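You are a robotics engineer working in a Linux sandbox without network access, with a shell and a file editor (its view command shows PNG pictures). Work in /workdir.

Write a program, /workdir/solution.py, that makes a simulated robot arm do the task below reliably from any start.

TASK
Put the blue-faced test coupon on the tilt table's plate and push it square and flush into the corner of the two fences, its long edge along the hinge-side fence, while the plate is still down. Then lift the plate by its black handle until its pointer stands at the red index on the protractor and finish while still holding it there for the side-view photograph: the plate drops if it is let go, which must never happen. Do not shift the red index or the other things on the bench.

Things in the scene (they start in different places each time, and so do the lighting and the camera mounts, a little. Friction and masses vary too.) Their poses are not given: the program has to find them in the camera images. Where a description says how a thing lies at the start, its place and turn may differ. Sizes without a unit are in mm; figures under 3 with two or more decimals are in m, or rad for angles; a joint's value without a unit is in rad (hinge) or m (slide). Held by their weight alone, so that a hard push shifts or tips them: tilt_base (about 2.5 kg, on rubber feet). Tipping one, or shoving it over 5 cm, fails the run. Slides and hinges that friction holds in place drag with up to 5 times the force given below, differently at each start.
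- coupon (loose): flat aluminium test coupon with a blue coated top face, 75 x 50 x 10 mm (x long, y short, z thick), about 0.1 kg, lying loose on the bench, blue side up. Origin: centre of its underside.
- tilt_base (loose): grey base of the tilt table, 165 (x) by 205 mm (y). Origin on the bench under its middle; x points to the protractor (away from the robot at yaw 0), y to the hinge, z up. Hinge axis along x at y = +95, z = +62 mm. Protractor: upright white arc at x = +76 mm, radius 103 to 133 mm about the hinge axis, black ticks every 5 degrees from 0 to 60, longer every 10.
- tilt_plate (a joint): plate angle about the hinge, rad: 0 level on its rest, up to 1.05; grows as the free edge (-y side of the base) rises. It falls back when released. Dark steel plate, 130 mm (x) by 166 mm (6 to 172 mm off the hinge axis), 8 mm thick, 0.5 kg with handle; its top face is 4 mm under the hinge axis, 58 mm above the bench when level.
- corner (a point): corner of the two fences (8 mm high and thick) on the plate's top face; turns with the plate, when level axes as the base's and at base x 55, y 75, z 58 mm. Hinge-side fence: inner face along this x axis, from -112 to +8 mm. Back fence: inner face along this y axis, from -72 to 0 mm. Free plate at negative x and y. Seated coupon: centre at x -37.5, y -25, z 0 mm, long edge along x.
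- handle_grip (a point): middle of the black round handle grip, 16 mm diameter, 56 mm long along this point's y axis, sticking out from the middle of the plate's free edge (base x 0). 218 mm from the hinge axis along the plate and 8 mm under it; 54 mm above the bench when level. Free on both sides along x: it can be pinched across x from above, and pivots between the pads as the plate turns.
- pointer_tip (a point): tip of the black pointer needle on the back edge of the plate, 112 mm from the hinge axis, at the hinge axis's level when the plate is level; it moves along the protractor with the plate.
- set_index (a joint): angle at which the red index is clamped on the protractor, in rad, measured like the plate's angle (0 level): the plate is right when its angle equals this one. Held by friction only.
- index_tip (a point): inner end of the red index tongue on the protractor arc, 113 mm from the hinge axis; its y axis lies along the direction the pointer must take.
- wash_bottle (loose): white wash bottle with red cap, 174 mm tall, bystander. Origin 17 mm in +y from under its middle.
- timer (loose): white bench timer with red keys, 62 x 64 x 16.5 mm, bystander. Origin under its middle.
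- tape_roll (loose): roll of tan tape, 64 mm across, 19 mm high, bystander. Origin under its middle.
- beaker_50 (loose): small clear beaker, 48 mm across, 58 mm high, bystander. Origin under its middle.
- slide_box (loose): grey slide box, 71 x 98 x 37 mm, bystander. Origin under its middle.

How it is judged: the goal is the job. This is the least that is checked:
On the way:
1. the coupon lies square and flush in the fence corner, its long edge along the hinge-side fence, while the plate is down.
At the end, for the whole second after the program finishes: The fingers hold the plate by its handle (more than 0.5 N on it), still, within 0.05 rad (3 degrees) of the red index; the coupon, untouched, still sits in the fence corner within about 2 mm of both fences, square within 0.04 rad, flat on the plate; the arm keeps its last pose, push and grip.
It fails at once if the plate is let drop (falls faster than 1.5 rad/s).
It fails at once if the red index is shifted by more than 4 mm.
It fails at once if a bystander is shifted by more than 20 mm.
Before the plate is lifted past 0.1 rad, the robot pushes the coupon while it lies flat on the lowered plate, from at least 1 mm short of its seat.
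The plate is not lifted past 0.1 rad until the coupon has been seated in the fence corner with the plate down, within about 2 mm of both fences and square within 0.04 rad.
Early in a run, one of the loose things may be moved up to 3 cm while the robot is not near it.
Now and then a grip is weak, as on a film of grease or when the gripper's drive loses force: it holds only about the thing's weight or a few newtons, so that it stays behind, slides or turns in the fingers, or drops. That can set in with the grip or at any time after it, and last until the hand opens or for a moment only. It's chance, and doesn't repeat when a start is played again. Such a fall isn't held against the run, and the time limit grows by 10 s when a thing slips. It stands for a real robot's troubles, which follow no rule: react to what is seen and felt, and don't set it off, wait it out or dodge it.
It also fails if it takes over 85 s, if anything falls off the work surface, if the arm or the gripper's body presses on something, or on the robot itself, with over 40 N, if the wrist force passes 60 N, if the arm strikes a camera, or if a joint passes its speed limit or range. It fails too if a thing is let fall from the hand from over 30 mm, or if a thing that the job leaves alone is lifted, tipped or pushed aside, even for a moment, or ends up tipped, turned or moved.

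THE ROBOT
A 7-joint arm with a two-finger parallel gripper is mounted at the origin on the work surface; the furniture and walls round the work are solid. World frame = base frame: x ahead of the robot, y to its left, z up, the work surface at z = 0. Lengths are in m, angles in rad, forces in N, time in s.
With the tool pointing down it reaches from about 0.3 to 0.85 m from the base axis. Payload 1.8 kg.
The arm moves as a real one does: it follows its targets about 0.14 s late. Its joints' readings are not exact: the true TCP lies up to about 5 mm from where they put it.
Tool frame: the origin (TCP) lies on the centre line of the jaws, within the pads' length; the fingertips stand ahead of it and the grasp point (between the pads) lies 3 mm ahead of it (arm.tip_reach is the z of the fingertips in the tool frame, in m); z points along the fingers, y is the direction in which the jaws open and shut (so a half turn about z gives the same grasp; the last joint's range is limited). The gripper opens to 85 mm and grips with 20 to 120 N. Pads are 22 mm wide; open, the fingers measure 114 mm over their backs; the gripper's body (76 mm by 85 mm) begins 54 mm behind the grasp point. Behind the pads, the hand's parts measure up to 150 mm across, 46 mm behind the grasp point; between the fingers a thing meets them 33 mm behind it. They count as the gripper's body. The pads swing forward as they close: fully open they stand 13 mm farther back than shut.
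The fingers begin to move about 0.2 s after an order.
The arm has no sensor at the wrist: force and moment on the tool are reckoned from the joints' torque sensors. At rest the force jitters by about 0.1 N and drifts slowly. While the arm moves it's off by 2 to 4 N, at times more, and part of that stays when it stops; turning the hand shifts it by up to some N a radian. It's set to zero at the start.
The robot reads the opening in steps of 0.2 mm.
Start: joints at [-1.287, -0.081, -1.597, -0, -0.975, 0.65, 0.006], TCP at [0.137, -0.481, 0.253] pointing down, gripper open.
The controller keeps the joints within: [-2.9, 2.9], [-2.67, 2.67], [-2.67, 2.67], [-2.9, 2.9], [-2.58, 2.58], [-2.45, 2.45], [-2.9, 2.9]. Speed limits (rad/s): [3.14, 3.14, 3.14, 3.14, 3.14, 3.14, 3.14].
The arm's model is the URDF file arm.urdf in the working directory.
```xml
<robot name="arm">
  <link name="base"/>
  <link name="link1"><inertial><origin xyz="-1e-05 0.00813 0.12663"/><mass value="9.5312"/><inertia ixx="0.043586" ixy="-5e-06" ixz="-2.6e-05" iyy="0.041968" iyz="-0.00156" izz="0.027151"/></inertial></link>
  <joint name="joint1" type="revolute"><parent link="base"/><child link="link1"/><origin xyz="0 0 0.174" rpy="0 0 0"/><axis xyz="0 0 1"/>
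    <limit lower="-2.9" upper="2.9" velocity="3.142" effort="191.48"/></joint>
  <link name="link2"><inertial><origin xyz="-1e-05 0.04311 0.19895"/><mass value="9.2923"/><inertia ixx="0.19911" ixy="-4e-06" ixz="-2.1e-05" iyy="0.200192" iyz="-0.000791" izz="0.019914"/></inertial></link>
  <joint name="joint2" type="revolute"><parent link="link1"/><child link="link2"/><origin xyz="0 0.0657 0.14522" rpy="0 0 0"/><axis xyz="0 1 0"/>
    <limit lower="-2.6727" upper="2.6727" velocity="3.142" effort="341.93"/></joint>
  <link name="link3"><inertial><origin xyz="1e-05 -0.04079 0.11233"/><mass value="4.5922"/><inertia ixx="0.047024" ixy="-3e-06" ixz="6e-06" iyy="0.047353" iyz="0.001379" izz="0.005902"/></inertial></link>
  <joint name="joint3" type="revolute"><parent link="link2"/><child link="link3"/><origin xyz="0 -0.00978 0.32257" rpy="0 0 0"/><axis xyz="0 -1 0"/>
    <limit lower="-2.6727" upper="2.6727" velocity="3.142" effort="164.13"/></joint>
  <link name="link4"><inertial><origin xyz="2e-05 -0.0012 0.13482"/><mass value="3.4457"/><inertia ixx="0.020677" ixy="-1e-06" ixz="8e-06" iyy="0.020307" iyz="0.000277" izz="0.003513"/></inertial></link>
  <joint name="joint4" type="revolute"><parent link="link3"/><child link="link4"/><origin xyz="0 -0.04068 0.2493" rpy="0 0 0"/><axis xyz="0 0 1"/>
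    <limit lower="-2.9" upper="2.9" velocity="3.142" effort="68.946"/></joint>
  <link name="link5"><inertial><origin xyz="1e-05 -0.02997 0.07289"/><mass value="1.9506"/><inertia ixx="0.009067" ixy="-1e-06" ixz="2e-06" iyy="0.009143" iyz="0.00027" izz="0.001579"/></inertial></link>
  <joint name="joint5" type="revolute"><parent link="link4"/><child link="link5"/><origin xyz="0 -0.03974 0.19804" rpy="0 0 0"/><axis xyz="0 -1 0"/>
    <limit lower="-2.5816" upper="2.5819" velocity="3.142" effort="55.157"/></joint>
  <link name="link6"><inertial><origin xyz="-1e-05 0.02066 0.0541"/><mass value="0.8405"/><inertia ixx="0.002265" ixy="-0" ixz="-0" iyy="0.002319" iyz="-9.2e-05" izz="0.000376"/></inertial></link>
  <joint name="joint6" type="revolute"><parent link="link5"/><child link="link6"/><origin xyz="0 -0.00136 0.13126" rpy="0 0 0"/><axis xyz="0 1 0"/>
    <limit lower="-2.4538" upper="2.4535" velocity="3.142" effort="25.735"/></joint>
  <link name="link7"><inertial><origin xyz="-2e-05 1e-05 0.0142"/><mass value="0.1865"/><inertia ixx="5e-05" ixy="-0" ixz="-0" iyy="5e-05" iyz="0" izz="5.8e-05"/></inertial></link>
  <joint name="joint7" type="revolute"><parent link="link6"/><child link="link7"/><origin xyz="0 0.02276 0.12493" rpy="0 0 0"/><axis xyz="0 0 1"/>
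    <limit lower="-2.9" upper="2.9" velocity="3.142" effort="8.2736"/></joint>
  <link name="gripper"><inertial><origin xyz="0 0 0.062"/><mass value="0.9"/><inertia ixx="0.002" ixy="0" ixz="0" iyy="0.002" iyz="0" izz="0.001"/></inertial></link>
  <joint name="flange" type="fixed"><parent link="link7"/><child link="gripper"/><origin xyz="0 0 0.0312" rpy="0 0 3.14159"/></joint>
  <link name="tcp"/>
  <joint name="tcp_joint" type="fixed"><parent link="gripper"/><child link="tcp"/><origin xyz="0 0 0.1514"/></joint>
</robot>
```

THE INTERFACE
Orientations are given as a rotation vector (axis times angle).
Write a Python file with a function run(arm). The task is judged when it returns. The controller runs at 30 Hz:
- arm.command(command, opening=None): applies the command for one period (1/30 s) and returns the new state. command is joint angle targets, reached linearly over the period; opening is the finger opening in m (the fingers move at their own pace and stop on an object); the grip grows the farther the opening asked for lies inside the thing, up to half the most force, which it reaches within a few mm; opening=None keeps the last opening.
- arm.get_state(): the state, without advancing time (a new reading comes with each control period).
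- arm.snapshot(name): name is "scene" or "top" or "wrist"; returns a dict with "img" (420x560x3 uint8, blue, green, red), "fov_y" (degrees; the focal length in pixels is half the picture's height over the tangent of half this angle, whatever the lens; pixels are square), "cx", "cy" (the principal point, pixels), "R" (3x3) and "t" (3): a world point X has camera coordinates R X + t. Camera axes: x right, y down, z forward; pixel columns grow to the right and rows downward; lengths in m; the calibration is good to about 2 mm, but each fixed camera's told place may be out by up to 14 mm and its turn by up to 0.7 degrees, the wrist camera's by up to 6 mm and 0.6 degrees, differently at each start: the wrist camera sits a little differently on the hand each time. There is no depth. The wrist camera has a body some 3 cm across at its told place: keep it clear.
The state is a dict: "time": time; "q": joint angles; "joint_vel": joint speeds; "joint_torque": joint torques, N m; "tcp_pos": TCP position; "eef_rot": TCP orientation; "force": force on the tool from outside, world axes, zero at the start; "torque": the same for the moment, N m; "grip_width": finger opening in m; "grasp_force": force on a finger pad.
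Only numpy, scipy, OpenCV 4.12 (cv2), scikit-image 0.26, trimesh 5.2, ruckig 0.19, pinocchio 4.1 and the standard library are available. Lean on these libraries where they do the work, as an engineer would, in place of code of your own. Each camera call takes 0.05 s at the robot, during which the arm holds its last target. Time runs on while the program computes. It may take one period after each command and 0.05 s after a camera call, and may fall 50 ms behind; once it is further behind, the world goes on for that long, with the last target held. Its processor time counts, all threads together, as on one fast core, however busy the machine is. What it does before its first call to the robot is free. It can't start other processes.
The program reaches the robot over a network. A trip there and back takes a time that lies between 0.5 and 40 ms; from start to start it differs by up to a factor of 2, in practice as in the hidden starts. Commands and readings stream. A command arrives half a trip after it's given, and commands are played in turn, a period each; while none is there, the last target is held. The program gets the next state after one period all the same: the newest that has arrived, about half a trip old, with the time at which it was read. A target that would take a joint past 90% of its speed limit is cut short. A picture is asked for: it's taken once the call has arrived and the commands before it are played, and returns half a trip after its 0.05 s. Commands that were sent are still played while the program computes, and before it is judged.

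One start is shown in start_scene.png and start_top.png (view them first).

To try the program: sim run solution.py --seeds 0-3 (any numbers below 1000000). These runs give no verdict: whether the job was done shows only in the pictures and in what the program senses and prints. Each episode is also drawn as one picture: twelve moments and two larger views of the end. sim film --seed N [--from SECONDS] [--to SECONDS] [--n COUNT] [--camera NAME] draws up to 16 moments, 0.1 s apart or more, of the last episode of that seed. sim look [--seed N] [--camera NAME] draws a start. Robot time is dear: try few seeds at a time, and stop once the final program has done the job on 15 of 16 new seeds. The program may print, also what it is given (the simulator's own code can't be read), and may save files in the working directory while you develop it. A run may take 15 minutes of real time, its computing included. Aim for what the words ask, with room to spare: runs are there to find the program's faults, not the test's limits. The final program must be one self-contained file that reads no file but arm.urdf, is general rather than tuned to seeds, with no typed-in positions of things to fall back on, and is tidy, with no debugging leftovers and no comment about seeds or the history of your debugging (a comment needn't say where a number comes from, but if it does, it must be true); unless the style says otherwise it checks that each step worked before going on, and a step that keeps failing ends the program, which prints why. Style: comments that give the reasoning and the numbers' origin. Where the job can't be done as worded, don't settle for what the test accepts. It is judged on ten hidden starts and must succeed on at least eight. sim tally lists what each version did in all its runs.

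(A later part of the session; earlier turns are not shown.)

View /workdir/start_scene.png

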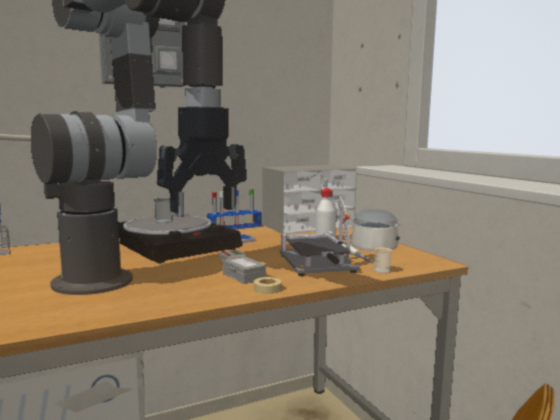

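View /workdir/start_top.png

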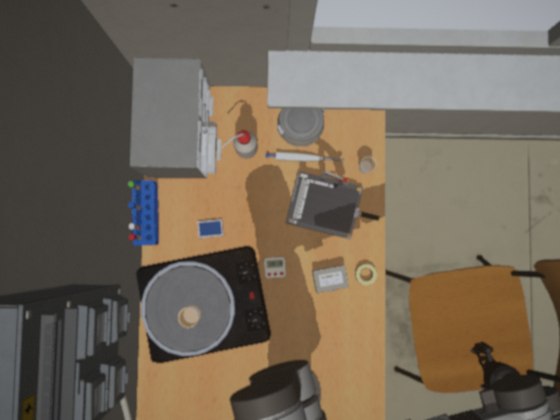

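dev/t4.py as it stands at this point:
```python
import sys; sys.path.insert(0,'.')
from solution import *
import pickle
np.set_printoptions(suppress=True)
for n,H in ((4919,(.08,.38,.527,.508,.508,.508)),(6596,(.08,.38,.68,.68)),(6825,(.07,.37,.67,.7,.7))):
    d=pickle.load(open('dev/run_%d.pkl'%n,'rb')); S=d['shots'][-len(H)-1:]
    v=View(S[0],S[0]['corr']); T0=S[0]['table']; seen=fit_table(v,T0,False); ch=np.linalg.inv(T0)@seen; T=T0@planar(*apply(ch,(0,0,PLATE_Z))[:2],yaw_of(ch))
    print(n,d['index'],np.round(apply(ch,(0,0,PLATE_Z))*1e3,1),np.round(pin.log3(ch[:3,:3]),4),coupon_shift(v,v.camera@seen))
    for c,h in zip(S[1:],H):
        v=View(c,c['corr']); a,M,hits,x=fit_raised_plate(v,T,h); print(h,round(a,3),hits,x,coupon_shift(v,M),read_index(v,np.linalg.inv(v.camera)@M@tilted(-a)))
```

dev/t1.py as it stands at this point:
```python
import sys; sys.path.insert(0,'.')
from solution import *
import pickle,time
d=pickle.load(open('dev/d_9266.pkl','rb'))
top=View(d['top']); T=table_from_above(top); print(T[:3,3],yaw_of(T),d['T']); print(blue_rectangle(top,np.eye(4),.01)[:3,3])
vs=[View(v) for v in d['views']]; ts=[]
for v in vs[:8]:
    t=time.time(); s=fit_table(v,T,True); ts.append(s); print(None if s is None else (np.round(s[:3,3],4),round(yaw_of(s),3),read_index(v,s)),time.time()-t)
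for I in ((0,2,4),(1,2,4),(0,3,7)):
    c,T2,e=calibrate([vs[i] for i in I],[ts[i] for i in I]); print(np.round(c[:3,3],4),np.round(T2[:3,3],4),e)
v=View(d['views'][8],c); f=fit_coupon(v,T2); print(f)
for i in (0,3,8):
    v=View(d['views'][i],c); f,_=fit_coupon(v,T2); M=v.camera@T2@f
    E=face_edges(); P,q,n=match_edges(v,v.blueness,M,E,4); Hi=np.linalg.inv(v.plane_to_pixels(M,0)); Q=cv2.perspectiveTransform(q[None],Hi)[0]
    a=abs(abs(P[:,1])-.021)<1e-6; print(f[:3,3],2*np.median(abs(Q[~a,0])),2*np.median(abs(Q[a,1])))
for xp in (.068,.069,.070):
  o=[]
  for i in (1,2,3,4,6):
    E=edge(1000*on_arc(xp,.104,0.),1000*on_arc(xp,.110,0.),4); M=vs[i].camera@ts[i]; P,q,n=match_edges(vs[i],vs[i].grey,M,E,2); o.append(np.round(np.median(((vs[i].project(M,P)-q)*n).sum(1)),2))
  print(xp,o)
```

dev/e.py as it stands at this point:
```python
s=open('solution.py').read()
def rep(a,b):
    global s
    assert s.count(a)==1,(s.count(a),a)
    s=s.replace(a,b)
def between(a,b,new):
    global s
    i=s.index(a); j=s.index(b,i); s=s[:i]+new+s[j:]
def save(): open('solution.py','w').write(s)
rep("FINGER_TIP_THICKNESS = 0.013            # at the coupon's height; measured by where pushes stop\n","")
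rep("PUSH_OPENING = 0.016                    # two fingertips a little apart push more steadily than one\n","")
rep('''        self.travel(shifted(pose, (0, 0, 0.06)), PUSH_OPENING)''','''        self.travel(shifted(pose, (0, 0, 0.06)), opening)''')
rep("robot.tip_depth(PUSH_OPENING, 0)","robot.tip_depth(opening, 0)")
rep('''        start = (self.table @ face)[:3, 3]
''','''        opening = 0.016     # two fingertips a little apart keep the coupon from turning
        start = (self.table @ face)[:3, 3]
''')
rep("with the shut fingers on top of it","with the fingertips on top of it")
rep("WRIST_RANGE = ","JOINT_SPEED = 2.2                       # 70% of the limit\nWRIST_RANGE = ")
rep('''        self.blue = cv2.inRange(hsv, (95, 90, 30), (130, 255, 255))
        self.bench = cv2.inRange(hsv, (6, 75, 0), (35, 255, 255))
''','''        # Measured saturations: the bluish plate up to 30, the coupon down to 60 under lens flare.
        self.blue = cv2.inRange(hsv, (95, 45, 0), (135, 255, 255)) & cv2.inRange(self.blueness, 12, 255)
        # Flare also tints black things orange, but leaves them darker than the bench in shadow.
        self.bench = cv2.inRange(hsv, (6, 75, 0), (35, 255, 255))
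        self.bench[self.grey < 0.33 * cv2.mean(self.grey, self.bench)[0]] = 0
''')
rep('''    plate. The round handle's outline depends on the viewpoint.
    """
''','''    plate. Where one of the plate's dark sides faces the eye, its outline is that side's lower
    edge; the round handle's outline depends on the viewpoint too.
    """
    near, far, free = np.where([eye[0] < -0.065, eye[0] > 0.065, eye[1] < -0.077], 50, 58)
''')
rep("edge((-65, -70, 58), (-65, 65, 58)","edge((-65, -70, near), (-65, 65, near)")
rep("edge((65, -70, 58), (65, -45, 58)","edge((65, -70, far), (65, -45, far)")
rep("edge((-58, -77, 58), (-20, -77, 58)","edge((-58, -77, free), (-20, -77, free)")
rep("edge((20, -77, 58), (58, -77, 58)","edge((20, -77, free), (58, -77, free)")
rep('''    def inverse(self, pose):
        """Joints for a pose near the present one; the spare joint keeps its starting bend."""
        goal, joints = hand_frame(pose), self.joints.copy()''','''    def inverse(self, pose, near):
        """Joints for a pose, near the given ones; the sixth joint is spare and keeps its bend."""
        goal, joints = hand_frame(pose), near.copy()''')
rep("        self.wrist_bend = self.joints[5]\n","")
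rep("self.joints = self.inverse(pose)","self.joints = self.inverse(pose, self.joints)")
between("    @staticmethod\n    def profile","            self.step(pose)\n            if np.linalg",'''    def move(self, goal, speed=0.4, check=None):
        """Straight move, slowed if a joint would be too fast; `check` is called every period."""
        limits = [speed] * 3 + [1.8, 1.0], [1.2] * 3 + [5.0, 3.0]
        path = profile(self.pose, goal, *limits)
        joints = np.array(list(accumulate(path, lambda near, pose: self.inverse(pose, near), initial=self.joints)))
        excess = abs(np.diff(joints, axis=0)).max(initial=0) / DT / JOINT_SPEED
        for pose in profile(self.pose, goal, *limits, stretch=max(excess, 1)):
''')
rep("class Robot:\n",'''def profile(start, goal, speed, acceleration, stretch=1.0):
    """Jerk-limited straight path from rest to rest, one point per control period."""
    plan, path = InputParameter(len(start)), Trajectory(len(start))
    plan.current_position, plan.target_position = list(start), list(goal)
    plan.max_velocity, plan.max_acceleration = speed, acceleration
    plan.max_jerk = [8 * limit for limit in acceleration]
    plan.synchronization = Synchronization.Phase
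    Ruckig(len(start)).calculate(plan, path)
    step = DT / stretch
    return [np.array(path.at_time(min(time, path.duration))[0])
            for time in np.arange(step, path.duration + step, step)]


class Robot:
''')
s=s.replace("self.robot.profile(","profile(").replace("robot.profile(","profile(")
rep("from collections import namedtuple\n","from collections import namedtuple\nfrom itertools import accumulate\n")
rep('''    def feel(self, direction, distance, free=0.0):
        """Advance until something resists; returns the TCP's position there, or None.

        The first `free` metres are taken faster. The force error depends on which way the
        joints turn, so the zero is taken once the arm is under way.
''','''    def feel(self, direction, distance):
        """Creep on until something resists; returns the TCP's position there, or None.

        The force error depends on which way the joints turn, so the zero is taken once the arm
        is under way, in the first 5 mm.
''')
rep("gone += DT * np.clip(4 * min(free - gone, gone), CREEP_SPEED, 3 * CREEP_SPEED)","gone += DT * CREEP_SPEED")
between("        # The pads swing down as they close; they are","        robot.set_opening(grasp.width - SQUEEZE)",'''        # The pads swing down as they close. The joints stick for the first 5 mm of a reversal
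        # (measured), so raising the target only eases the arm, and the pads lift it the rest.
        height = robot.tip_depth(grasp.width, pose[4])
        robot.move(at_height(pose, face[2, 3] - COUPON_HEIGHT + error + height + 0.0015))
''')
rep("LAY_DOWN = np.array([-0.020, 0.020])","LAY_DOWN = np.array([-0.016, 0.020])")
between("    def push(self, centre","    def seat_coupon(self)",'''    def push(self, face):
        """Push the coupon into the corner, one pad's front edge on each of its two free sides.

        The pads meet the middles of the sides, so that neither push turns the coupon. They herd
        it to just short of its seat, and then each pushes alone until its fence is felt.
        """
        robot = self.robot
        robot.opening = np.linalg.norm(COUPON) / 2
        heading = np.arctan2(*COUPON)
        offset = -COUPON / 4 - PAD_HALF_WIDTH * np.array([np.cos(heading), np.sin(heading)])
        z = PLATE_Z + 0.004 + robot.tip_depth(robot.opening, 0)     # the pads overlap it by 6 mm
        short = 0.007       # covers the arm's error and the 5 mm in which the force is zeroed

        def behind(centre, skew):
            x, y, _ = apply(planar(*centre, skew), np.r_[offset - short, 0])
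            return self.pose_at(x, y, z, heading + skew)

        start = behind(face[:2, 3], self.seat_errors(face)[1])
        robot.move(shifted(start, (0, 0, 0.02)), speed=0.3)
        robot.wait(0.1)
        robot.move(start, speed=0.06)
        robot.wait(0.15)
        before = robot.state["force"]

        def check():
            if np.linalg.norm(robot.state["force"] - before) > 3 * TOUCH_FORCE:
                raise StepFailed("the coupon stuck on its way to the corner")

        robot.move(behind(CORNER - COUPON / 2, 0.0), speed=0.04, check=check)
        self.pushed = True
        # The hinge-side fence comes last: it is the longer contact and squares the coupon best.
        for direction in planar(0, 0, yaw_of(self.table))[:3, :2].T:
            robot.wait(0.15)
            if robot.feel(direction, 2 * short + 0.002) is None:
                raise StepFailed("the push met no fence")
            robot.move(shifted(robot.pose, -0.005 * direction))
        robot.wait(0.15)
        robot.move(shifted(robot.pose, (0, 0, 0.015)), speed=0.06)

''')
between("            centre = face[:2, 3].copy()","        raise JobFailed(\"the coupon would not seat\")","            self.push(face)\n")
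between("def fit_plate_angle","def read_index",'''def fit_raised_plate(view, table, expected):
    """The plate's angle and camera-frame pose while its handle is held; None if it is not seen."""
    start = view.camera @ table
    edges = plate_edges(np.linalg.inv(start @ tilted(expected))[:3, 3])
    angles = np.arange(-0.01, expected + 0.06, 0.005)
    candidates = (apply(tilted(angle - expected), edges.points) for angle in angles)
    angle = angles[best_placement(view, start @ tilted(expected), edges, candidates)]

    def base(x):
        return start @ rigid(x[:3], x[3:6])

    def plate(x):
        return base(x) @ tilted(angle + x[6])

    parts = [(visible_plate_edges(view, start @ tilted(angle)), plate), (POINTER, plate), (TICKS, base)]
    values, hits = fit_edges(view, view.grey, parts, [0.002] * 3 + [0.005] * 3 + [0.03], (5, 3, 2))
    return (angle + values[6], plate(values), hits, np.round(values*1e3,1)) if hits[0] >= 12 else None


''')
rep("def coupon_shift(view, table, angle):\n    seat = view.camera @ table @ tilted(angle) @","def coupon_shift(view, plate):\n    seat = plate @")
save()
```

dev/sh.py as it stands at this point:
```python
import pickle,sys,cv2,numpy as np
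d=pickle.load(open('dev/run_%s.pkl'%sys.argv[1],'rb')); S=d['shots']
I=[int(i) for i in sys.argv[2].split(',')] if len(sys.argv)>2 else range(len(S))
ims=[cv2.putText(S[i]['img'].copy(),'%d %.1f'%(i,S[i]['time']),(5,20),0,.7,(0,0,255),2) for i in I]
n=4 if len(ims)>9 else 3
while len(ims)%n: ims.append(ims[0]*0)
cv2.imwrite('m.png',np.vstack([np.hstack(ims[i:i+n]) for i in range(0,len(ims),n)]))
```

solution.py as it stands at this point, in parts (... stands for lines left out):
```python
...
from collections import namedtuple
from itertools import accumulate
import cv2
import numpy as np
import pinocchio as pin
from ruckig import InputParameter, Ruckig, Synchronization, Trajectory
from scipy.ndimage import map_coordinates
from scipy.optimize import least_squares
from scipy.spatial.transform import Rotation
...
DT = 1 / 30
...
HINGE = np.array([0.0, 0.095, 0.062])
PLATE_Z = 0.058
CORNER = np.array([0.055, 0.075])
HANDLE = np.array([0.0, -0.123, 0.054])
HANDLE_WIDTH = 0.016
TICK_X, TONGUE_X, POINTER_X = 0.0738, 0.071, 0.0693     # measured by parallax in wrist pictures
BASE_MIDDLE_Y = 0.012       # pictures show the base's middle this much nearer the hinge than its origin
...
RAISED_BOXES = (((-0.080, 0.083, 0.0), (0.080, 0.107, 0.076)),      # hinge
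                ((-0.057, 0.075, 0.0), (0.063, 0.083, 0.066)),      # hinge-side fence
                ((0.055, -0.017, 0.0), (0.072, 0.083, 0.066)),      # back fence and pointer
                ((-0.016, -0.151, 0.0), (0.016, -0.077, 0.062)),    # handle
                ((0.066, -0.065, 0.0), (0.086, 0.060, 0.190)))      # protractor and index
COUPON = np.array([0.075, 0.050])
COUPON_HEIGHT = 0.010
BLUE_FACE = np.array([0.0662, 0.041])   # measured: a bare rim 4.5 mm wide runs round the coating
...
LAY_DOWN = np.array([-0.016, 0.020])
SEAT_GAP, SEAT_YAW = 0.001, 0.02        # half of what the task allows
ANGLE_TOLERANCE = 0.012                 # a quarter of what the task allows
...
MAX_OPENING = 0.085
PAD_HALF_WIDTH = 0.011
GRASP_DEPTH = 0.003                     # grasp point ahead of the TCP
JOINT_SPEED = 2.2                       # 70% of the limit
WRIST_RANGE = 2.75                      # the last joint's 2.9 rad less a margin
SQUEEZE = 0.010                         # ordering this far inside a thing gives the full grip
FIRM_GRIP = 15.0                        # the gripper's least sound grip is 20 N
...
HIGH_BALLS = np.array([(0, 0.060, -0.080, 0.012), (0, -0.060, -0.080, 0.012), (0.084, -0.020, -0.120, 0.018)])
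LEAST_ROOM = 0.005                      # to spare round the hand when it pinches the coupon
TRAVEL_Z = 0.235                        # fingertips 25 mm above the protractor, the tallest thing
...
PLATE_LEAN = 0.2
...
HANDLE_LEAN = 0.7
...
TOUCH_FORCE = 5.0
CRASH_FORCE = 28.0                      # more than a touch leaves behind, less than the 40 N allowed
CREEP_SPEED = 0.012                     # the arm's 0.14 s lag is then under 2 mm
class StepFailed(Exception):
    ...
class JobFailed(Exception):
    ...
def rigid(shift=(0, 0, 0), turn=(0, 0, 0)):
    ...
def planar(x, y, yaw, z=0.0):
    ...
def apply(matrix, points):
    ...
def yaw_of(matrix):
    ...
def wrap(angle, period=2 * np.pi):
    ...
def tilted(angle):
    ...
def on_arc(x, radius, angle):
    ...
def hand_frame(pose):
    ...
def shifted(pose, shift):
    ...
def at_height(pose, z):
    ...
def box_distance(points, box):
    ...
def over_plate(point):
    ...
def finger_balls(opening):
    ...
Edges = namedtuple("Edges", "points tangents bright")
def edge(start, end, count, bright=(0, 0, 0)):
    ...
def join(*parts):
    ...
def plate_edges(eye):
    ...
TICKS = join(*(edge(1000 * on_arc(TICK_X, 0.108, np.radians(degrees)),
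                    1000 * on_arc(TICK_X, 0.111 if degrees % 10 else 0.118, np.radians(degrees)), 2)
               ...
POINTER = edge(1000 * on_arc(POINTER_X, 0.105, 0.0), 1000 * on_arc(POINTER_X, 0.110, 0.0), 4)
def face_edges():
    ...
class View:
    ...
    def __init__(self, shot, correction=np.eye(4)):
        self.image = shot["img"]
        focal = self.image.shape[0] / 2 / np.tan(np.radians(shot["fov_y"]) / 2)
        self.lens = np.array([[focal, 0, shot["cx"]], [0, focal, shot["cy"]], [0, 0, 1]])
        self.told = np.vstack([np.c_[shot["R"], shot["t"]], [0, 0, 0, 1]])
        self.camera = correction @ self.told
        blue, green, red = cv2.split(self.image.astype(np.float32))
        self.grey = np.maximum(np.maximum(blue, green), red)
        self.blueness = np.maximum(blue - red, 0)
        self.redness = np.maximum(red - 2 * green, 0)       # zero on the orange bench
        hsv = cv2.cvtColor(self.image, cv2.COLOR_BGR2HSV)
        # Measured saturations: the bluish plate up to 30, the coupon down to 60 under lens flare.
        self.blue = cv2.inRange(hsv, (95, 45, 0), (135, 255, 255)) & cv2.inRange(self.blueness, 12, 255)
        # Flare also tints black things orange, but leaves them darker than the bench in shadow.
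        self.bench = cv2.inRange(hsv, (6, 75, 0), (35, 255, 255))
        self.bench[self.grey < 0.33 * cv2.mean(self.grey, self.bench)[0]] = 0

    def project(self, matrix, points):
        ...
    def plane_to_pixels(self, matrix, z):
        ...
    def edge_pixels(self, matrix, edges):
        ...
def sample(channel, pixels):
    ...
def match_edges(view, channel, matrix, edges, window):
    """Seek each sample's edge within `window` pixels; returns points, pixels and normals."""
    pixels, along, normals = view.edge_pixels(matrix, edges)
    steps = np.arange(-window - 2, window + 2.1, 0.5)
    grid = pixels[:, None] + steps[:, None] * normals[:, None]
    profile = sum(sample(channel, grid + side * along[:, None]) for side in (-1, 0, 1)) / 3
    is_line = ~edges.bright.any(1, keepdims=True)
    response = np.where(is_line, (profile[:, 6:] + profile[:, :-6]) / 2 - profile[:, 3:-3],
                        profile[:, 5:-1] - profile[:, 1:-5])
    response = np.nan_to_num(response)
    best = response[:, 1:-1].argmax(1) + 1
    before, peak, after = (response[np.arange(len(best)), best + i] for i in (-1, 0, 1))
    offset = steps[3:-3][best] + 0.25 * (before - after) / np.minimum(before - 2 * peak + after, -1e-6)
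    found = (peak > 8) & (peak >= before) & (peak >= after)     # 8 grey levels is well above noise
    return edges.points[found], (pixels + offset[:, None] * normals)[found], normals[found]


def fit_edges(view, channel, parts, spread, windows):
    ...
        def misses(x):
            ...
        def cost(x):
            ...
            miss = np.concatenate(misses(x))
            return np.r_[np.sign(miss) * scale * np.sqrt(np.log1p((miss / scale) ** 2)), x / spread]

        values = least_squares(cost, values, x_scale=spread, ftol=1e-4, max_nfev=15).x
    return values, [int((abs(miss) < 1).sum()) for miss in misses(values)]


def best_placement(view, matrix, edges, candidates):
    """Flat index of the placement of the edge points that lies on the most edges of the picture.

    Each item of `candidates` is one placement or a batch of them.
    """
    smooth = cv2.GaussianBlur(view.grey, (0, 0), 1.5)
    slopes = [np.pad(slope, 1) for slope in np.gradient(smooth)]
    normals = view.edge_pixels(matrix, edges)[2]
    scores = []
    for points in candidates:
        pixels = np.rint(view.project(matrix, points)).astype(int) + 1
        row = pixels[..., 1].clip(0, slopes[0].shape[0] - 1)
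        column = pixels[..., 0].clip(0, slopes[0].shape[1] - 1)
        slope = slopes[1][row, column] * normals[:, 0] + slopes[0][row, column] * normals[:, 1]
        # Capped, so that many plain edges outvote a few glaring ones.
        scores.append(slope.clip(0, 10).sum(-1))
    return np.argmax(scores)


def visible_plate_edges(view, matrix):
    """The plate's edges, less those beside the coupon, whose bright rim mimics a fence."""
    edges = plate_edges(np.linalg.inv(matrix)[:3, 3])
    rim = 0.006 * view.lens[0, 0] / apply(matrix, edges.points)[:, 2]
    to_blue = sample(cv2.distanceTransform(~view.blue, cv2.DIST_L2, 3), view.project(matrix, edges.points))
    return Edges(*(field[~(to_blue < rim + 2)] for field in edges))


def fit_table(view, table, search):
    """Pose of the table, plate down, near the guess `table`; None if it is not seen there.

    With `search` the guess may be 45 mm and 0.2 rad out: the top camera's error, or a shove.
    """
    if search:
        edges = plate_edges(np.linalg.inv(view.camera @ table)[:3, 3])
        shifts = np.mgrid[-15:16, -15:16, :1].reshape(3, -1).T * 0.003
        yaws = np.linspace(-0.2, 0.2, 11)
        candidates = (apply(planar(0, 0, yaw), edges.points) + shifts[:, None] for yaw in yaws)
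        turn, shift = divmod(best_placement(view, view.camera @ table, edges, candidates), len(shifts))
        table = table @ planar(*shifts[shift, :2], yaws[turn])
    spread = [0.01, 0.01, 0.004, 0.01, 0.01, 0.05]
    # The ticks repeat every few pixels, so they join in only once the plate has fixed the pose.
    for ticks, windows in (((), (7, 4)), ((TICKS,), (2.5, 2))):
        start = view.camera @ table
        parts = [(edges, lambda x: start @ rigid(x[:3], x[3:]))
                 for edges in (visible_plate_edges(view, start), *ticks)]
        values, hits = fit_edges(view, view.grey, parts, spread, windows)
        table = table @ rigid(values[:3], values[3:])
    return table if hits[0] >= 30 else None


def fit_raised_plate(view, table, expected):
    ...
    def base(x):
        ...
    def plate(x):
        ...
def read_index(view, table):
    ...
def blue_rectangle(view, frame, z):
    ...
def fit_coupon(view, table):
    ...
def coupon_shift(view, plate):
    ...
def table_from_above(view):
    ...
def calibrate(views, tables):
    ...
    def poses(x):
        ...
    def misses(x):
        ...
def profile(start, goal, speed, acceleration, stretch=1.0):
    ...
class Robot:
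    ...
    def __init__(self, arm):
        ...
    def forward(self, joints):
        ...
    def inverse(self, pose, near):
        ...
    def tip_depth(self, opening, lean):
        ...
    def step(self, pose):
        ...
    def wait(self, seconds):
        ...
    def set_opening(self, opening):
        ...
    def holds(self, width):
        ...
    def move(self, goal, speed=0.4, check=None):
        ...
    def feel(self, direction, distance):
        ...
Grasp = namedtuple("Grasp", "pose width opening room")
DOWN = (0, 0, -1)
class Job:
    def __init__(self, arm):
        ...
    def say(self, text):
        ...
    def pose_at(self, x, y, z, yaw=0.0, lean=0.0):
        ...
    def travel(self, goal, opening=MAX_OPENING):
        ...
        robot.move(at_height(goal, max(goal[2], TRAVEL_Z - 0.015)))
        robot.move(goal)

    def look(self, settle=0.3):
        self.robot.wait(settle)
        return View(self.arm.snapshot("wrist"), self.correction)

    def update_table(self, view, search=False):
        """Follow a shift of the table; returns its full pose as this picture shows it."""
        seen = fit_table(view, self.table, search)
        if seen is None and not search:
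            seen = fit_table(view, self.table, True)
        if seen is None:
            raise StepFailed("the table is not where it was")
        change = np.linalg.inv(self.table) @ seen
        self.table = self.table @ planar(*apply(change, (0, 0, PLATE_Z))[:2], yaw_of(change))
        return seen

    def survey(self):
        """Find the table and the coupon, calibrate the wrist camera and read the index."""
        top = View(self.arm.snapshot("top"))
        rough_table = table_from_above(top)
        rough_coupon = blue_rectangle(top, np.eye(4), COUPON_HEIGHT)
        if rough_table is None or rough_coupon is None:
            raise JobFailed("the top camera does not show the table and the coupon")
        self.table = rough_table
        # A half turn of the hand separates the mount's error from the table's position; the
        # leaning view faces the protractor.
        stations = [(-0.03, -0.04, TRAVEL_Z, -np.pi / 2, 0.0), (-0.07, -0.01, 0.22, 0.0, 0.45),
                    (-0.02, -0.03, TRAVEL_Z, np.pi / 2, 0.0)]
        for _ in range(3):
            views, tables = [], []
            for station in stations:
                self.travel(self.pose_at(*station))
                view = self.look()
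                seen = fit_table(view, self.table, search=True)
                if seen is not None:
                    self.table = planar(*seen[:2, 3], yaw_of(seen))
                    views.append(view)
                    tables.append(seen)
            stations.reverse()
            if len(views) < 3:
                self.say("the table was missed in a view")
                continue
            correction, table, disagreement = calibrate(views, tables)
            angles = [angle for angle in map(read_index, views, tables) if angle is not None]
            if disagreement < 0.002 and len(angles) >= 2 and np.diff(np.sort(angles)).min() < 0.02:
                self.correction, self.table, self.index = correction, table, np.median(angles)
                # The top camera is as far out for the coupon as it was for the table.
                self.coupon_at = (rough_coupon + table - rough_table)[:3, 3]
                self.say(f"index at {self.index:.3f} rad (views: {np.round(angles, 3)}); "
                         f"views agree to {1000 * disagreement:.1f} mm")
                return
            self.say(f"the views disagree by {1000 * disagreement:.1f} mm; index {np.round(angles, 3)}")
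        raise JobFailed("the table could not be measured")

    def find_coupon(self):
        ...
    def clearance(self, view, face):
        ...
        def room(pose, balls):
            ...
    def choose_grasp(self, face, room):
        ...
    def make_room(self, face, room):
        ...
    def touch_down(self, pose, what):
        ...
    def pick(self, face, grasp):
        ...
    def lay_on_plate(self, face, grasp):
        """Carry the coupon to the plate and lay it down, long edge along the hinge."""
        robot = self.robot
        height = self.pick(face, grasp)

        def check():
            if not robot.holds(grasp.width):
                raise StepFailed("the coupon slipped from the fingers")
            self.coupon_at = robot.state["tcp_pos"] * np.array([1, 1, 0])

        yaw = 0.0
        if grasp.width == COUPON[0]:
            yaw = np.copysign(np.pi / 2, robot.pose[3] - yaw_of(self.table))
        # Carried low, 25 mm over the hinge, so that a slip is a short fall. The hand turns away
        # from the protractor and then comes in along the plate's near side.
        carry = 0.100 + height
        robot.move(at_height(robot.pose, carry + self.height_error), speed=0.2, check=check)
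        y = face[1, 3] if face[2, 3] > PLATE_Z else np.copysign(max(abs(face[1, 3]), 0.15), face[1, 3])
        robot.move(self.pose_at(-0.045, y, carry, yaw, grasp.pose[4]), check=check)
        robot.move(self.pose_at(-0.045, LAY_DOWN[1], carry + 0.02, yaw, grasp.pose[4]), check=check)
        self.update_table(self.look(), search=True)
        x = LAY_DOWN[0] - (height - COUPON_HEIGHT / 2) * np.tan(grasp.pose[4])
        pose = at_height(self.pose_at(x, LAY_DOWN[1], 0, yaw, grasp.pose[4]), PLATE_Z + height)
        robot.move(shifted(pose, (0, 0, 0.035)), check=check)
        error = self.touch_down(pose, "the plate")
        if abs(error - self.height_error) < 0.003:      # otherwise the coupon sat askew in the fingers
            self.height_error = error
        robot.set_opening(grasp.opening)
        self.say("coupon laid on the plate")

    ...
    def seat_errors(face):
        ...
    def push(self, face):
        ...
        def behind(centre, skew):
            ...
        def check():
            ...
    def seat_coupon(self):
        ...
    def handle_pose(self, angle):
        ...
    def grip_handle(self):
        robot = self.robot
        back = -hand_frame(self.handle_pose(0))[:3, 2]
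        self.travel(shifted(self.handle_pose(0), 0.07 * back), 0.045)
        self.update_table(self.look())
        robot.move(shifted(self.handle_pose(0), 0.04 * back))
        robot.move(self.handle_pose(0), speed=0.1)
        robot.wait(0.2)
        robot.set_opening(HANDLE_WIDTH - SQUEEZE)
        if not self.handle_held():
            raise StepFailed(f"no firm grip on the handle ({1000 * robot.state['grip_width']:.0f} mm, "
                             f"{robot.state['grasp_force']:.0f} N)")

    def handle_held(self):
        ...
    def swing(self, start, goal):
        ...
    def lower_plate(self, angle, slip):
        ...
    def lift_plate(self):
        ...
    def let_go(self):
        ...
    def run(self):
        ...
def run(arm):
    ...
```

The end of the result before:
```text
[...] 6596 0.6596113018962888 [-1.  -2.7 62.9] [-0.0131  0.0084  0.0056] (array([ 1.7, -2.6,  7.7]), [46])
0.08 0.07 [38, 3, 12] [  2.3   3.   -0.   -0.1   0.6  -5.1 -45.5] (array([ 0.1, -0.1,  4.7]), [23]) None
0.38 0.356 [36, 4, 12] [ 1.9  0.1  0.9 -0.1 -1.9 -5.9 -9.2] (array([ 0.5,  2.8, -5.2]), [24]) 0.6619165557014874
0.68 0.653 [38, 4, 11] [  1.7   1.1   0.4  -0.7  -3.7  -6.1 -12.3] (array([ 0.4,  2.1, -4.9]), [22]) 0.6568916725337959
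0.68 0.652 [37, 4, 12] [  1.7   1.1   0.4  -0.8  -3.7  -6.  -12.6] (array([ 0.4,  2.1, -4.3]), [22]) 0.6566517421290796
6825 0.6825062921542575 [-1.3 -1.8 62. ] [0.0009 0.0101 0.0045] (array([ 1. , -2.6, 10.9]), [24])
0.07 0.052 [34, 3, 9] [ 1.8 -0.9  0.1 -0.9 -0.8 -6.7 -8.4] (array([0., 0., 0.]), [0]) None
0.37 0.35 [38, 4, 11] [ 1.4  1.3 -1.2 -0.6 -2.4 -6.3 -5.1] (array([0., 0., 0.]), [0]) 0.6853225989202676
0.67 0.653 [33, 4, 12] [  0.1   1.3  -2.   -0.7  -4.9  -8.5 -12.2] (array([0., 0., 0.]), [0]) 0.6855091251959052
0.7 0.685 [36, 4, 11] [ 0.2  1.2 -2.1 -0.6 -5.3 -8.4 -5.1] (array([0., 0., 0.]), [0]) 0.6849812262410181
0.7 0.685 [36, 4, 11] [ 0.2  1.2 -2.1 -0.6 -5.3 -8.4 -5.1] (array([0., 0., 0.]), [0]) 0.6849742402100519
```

```bash
cd /workdir; cat > dev/t5.py <<'E'
import sys; sys.path.insert(0,'.')
from solution import *
import pickle
np.set_printoptions(suppress=True)
def draw(v,parts,x0,y0):
    im=cv2.resize(v.image,None,fx=3,fy=3,interpolation=cv2.INTER_CUBIC)
    for E,M in parts:
        for u in v.project(M,E.points): cv2.circle(im,tuple(np.rint((u+.5)*3-.5).astype(int)),2,(255,0,255),-1)
    return im[y0*3:y0*3+900,x0*3:x0*3+950]
seat=planar(*(CORNER - COUPON / 2), 0, PLATE_Z + COUPON_HEIGHT)
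d=pickle.load(open('dev/run_4919.pkl','rb')); S=d['shots'][-7:]
v=View(S[0],S[0]['corr']); T0=S[0]['table']; seen=fit_table(v,T0,False); M=v.camera@seen
a=draw(v,[(visible_plate_edges(v,M),M),(TICKS,M),(face_edges(),M@seat)],190,0)
v=View(S[-1],S[0]['corr']); an,M,_,_=fit_raised_plate(v,S[-1]['table'],.508)
b=draw(v,[(visible_plate_edges(v,M),M),(POINTER,M),(TICKS,M@tilted(-an)),(face_edges(),M@seat)],190,0)
cv2.imwrite('m.png',np.hstack([a,b]))
E
python dev/t5.py
```

View /workdir/m.png

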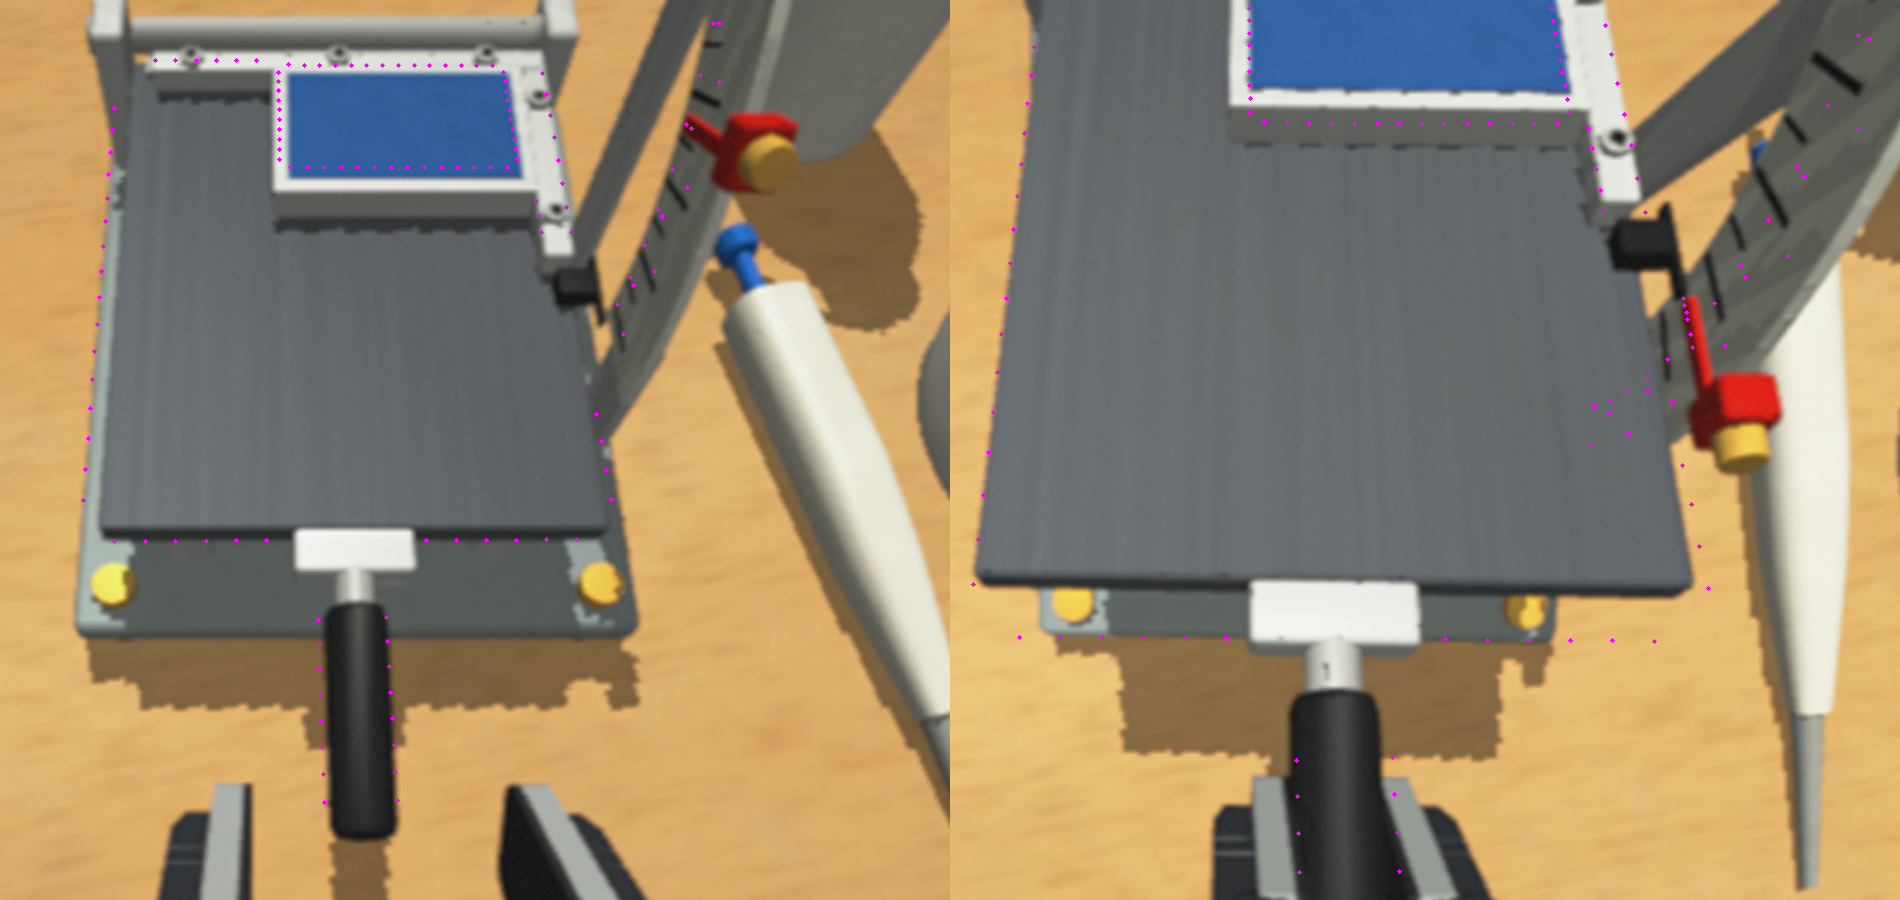

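```bash
cd /workdir; cat > dev/t6.py <<'E'
import sys; sys.path.insert(0,'.')
from solution import *
import pickle
d=pickle.load(open('dev/d_9266.pkl','rb')); T=planar(.572,.008,-.129)
V=[View(d['views'][i]) for i in (0,1,2,3,4,6,7)]; Ms=[v.camera@fit_table(v,T,True) for v in V]
for z in (56,58,60,62,64):
    o=[]
    for v,M in zip(V,Ms):
        r=[]
        for E,ax in ((edge((-15,-80,z),(-15,-87,z),4,(1,0,0)),0),(edge((15,-80,z),(15,-87,z),4,(-1,0,0)),0),(edge((-10,-77,z),(10,-77,z),4,(0,-1,0)),1),(join(edge((-13,-90,z),(-7,-90,z),2,(0,1,0)),edge((7,-90,z),(13,-90,z),2,(0,1,0))),1)):
            P,q,n=match_edges(v,v.grey,M,E,4)
            r.append(np.median(cv2.perspectiveTransform(q[None],np.linalg.inv(v.plane_to_pixels(M,z/1e3)))[0][:,ax])*1e3 if len(q) else np.nan)
        o.append(r)
    print(z,np.round(np.nanmedian(o,0),1),np.round(np.nanstd(o,0),2)); 
    if z==60: print(np.round(o,1))
E
python dev/t6.py
```

```text
56 [-14.   14.5 -78.8 -89.8] [0.35 0.74 1.42 0.88]
58 [-14.   14.6 -78.  -88.5] [0.44 0.62 1.07 0.36]
60 [-13.6  14.4 -77.2 -88.5] [0.65 0.61 0.94 2.64]
[[-14.   14.6 -77.3 -88.3]
 [-15.1  14.4 -77.  -88.5]
 [-14.8  13.  -77.2 -88. ]
 [-13.6  14.4 -77.3 -88.9]
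 [-13.6   nan -77.3 -87. ]
 [-13.2  14.5 -74.5 -92.7]
 [-13.6   nan -77.1 -94.7]]
62 [-13.7  14.4 -76.3 -88.6] [0.85 0.82 1.   2.22]
64 [-13.5  14.1 -75.7 -88.8] [1.15 1.06 1.06 2.54]
```

```bash
cd /workdir; cat dev/ed.py - > dev/e.py <<'E'
rep('''                *handle)
''','''                edge((57, 3, 66), (61, 3, 66), 2, (0, 1, 0)),
                # The bright block that carries the handle (measured).
                edge((-14, -80, 59), (-14, -86, 59), 3, (1, 0, 0)),
                edge((14, -80, 59), (14, -86, 59), 3, (-1, 0, 0)),
                edge((-11, -77.5, 59), (11, -77.5, 59), 5, (0, -1, 0)),
                edge((-11, -88.5, 59), (11, -88.5, 59), 4, (0, 1, 0)),
                *handle)
''')
rep('''        self.grey = np.maximum(np.maximum(blue, green), red)
''','''        value = np.maximum(np.maximum(blue, green), red)
        self.grey = 100 * np.log(value + 20)        # steps in per cent, the same in light and shadow
''')
rep("self.bench[self.grey < 0.33 * cv2.mean(self.grey, self.bench)[0]] = 0","self.bench[value < 0.33 * cv2.mean(value, self.bench)[0]] = 0")
rep("# 8 grey levels is well above noise","# 8 is well above the noise")
between("def best_placement","def visible_plate_edges",'''def edge_scores(view, matrix, edges, placements):
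    """How well each placement of the edge points (or each batch of them) lies on the picture's edges."""
    smooth = cv2.GaussianBlur(view.grey, (0, 0), 1.2)
    slopes = [np.pad(slope, 1) for slope in np.gradient(smooth)]
    normals = view.edge_pixels(matrix, edges)[2]
    scores = []
    for points in placements:
        pixels = np.rint(view.project(matrix, points)).astype(int) + 1
        row = pixels[..., 1].clip(0, slopes[0].shape[0] - 1)
        column = pixels[..., 0].clip(0, slopes[0].shape[1] - 1)
        slope = slopes[1][row, column] * normals[:, 0] + slopes[0][row, column] * normals[:, 1]
        # Saturating, so that many faint edges outvote a few glaring ones.
        scores.append(np.tanh(slope.clip(0) / 8).sum(-1))
    return np.array(scores)


def search_pose(view, matrix, edges, sideways, upward, yaws):
    """The best of a grid of small moves of the object that `matrix` places."""
    shifts = np.stack(np.meshgrid(sideways, sideways, upward), -1).reshape(-1, 3)
    scores = edge_scores(view, matrix, edges,
                         (apply(planar(0, 0, yaw), edges.points) + shifts[:, None] for yaw in yaws))
    turn, shift = np.unravel_index(scores.argmax(), scores.shape)
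    return rigid(shifts[shift], (0, 0, yaws[turn]))


''')
between("def fit_table","def read_index",'''def fit_table(view, table):
    """Pose of the table, plate down; None if it is not seen.

    The guess `table` may be 45 mm and 0.2 rad out: the top camera's error, or a shove. Searching
    for the whole model first keeps the fit from taking the base's edges for the plate's.
    """
    for grid in ((np.linspace(-0.045, 0.045, 31), [0.0], np.linspace(-0.2, 0.2, 11)),
                 (np.linspace(-0.006, 0.006, 9), np.linspace(-0.006, 0.006, 5), np.linspace(-0.03, 0.03, 7))):
        edges = plate_edges(np.linalg.inv(view.camera @ table)[:3, 3])
        table = table @ search_pose(view, view.camera @ table, edges, *grid)
    # The ticks repeat every few pixels, so they join in only once the plate has fixed the pose.
    for ticks, windows in (((), (3,)), ((TICKS,), (2, 2))):
        start = view.camera @ table
        parts = [(edges, lambda x: start @ rigid(x[:3], x[3:]))
                 for edges in (visible_plate_edges(view, start), *ticks)]
        values, hits = fit_edges(view, view.grey, parts, [0.004] * 3 + [0.005, 0.005, 0.02], windows)
        table = table @ rigid(values[:3], values[3:])
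    view.hits=hits
    return table if hits[0] >= 35 else None


def fit_raised_plate(view, table, expected):
    """The plate's angle and camera-frame pose while its handle is held; None if it is not seen."""
    start = view.camera @ table
    edges = plate_edges(np.linalg.inv(start @ tilted(expected))[:3, 3])
    angles = np.arange(-0.01, expected + 0.06, 0.005)
    placements = (apply(tilted(angle - expected), edges.points) for angle in angles)
    angle = angles[edge_scores(view, start @ tilted(expected), edges, placements).argmax()]

    def base(x):
        return start @ rigid(x[:3], x[3:6])

    def plate(x):
        return base(x) @ tilted(angle + x[6])

    parts = [(visible_plate_edges(view, start @ tilted(angle)), plate), (POINTER, plate), (TICKS, base)]
    values, hits = fit_edges(view, view.grey, parts, [0.002] * 3 + [0.005] * 3 + [0.03], (4, 3, 2))
    return (angle + values[6], plate(values), hits, np.round(values*1e3,1)) if hits[0] >= 20 else None


''')
rep('''view, search=False):''','''view):''')
rep('''        seen = fit_table(view, self.table, search)
        if seen is None and not search:
            seen = fit_table(view, self.table, True)
''','''        seen = fit_table(view, self.table)
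''')
rep("fit_table(view, self.table, search=True)","fit_table(view, self.table)")
rep("self.update_table(self.look(), search=True)","self.update_table(self.look())")
save()
E
python dev/e.py; sed -i 's/fit_table(v,T0,False)/fit_table(v,T0)/' dev/t4.py dev/t5.py; python dev/t4.py
cat > dev/t7.py <<'E'
import sys; sys.path.insert(0,'.')
from solution import *
import pickle,time
np.set_printoptions(suppress=True)
rng=np.random.default_rng(0)
for n in sys.argv[1:]:
    d=pickle.load(open('dev/run_%s.pkl'%n,'rb')); S=d['shots']; k=[i for i,c in enumerate(S) if c['corr'][0,3]!=0][0]; T=S[k]['table']; corr=S[k]['corr']; print(n)
    for i,c in enumerate(S[1:],1):
        v=View(c,corr); o=[]
        if np.linalg.inv(v.camera@T)[1,3]>.13 or np.linalg.inv(v.camera@T)[2,3]<.2: continue
        for r in range(3):
            t=time.time(); s=fit_table(v,T@planar(*rng.uniform(-.03,.03,2),rng.uniform(-.15,.15))); t=time.time()-t
            if s is not None: ch=np.linalg.inv(T)@s; o.append(np.r_[apply(ch,(0,0,.058))-[0,0,.058],pin.log3(ch[:3,:3])]*1e3)
        print(' ',i,round(c['time'],1),v.hits,len(o),np.round(np.mean(o,0),1) if o else None,np.round(np.ptp(o,axis=0).max(),1) if o else None,round(t,2))
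E
python dev/t7.py 4919 6596 6825 5933
```

```text
4919 0.4918538469660719 [ 2.7 -0.3 57.9] [-0.0002 -0.0014  0.002 ] (array([ 0.3, -0.1, -2.3]), [48])
0.08 0.07 [46, 3, 14] [-0.8  0.1 -0.3  0.8  1.  -3.1  9.5] (array([ 0.4, -0.3, -0.9]), [28]) 0.49232669009691404
0.38 0.354 [41, 3, 14] [-1.8  0.1 -0.8  0.6 -1.7 -5.8 23.6] (array([ 0.5,  0.7, -7.8]), [26]) 0.49250153568655985
0.527 0.507 [29, 0, 1] [-0.9  0.1  1.9  0.3 -3.2 -5.8  6.6] (array([-1.7, -2.2, -5.6]), [25]) 0.4538431381061339
0.508 0.5 [37, 4, 16] [-2.1  0.1 -1.3  0.4 -1.9 -6.1  5.3] (array([ 0.4,  0.4, -5.9]), [28]) 0.4923588513955899
0.508 0.489 [40, 3, 13] [-2.  -0.  -1.2  0.1 -2.5 -5.7 -0.7] (array([ 0.4,  0.5, -4.9]), [26]) 0.49210679762464266
0.508 0.488 [39, 3, 13] [-2.1  0.  -1.2  0.3 -2.  -5.4  7.5] (array([ 0.5,  0.6, -7.1]), [26]) 0.4920272100899456
6596 0.6596113018962888 [ 1.3  0.1 57.6] [-0.0047 -0.0036  0.0002] (array([0.1, 0.5, 0.2]), [48])
0.08 0.068 [44, 4, 12] [ 0.2  0.2 -0.1  1.   1.1 -1.4  3.5] (array([-0.1, -0. ,  3.6]), [24]) None
0.38 0.36 [41, 3, 13] [-0.1 -0.2 -0.5  0.3 -1.2 -3.9  4.7] (array([0.1, 0.5, 0.3]), [24]) 0.6590836752500123
0.68 0.657 [37, 3, 13] [-0.4 -0.1 -1.5  0.3 -1.6 -4.1 17.2] (array([-0. ,  0.1,  0.8]), [23]) 0.6594626855554064
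0.68 0.657 [37, 3, 13] [-0.4 -0.1 -1.5  0.5 -1.6 -4.1 17.2] (array([-0. ,  0.1,  1.6]), [23]) 0.6594876188755199
6825 0.6825062921542575 [ 0.9 -0.5 57.3] [-0.0004 -0.0017 -0.0026] (array([-0.5,  0.2,  7.6]), [24])
0.07 0.054 [45, 4, 10] [-0.2  0.2 -0.4 -0.2 -1.  -1.3  9.4] (array([0., 0., 0.]), [0]) None
0.37 0.35 [46, 4, 12] [-0.7  0.  -1.2 -0.2 -2.  -1.6 14.8] (array([0., 0., 0.]), [0]) 0.6860424475893631
0.67 0.679 [27, 3, 3] [ 0.3  1.9  2.9  0.1 -1.8 -3.2 -6.3] (array([0., 0., 0.]), [0]) 0.6124446570342399
0.7 0.709 [30, 0, 3] [  0.2   1.8   2.5  -0.1  -2.3  -2.9 -10.8] (array([0., 0., 0.]), [0]) 0.6134777335977412
0.7 0.681 [34, 3, 3] [ -0.    2.8   3.   -0.5  -6.6  -4.5 -39.5] (array([0., 0., 0.]), [0]) 0.6129234348709562
4919
  1 2.2 [89, 20] 3 [ 0.7  1.4 -1.6  0.1  0.7  2.6] 0.3 0.14
  2 4.0 [89, 25] 3 [ 0.3 -0.1 -1.5 -1.   0.8 -0. ] 0.1 0.21
  3 5.7 [86, 25] 3 [ 0.3 -0.3 -1.8  4.2 -1.2  1. ] 0.4 0.12
  6 17.3 [83, 26] 3 [-0.2  0.5 -2.7 -0.1 -0.5 -0.6] 0.2 0.12
  7 21.8 [101, 24] 3 [-0.2  0.5 -2.   2.2  0.8 -1.5] 0.3 0.14
  8 32.3 [80, 22] 3 [-0.3  0.6 -1.9  2.5  0.8 -0.8] 0.2 0.22
  9 35.4 [57, 16] 3 [ 2.3  0.3 -0.1 -0.3 -1.2  2. ] 0.5 0.22
  10 38.2 [37, 2] 3 [ 1.7  2.1  6.1 -4.3  3.4 -2.4] 0.3 0.13
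  11 39.8 [13, 3] 0 None None 0.18
  12 41.0 [13, 1] 0 None None 0.24
  13 41.9 [20, 10] 0 None None 0.2
  14 42.4 [14, 1] 0 None None 0.17
  15 42.8 [13, 1] 0 None None 0.14
6596
  1 1.8 [82, 22] 3 [ 0.3  1.5 -0.9 -1.1 -0.2 -1.4] 0.7 0.12
  2 3.6 [86, 26] 3 [ 0.  -0.1 -0.1  0.3  1.2 -0.4] 0.2 0.13
  3 5.4 [84, 25] 3 [ 0.2 -0.1 -1.4  2.7  1.6  2.9] 0.2 0.12
  8 28.7 [64, 26] 3 [-0.3  0.9 -0.8 -0.8 -1.8  0.8] 0.1 0.12
  9 34.1 [90, 25] 3 [-0.4  0.1 -1.6  1.6  3.6  0.8] 0.2 0.11
  10 44.7 [73, 25] 3 [-0.5  0.4 -1.1  2.4  1.5  1. ] 0.2 0.11
  11 47.8 [59, 16] 3 [ 0.7  0.4 -0.4 -4.7 -3.8  2.6] 0.3 0.11
  12 50.6 [33, 0] 0 None None 0.11
  13 52.2 [17, 0] 0 None None 0.14
  14 53.9 [21, 1] 0 None None 0.16
  15 54.3 [24, 2] 0 None None 0.13
6825
  1 2.0 [79, 21] 3 [ 0.6  1.4 -1.4  2.2  1.2  0.1] 1.1 0.13
  2 3.8 [91, 26] 3 [-0.  -0.2  0.2 -0.7  3.1 -0.5] 0.1 0.16
  3 5.5 [90, 26] 3 [ 0.1 -0.1 -1.7  3.5 -0.2  2.3] 0.1 0.11
  7 24.3 [59, 16] 3 [ 0.2 -0.1 -1.3  3.1 -5.1  5.9] 0.2 0.15
  8 30.0 [94, 24] 3 [ 0.4  0.5 -2.  -0.6  6.  -0.1] 0.1 0.2
  9 41.4 [73, 24] 3 [ 0.2  1.3 -1.2  0.8  2.9  0.2] 0.2 0.22
  10 46.2 [77, 24] 3 [ 0.2  1.3 -1.1  1.4  2.9 -0.4] 0.2 0.19
  11 49.3 [59, 14] 3 [ 1.   0.8 -0.7 -0.6 -1.5 -2.1] 0.6 0.22
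  12 52.2 [27, 0] 1 [ 0.7  1.2  4.9 -4.6  1.6 -0.8] 0.0 0.24
  13 53.8 [15, 1] 0 None None 0.17
  14 55.5 [16, 3] 0 None None 0.2
  15 56.4 [14, 1] 0 None None 0.16
  16 56.8 [16, 0] 0 None None 0.18
5933
  1 1.8 [95, 26] 3 [ 0.4  0.9 -1.  -0.9 -0.1 -1. ] 0.2 0.16
  2 3.6 [97, 26] 3 [-0.1 -0.3  0.8 -1.3  1.5 -0.4] 0.2 0.14
  3 5.8 [96, 26] 3 [-0.2 -0.1 -1.4  2.2 -0.3 -1.2] 0.3 0.12
  7 16.9 [79, 24] 3 [ 0.1  0.3 -1.7 -0.   2.  -2. ] 0.3 0.12
  8 21.4 [90, 23] 3 [-0.1  0.4 -1.2  1.3  2.9 -1.7] 0.1 0.1
  9 32.5 [75, 23] 3 [-0.2  0.6 -0.9  1.9  1.3 -0.3] 0.2 0.13
  10 38.4 [74, 23] 3 [-0.2  0.6 -1.   1.   1.8 -0.8] 0.3 0.13
  11 44.2 [72, 23] 3 [-0.2  0.6 -0.9  1.2  1.7 -0.7] 0.2 0.13
  12 50.1 [75, 24] 3 [-0.2  0.6 -1.   1.1  1.9 -1. ] 0.2 0.15
  13 55.9 [75, 24] 3 [-0.2  0.6 -0.9  1.3  1.6 -0.7] 0.1 0.14
```

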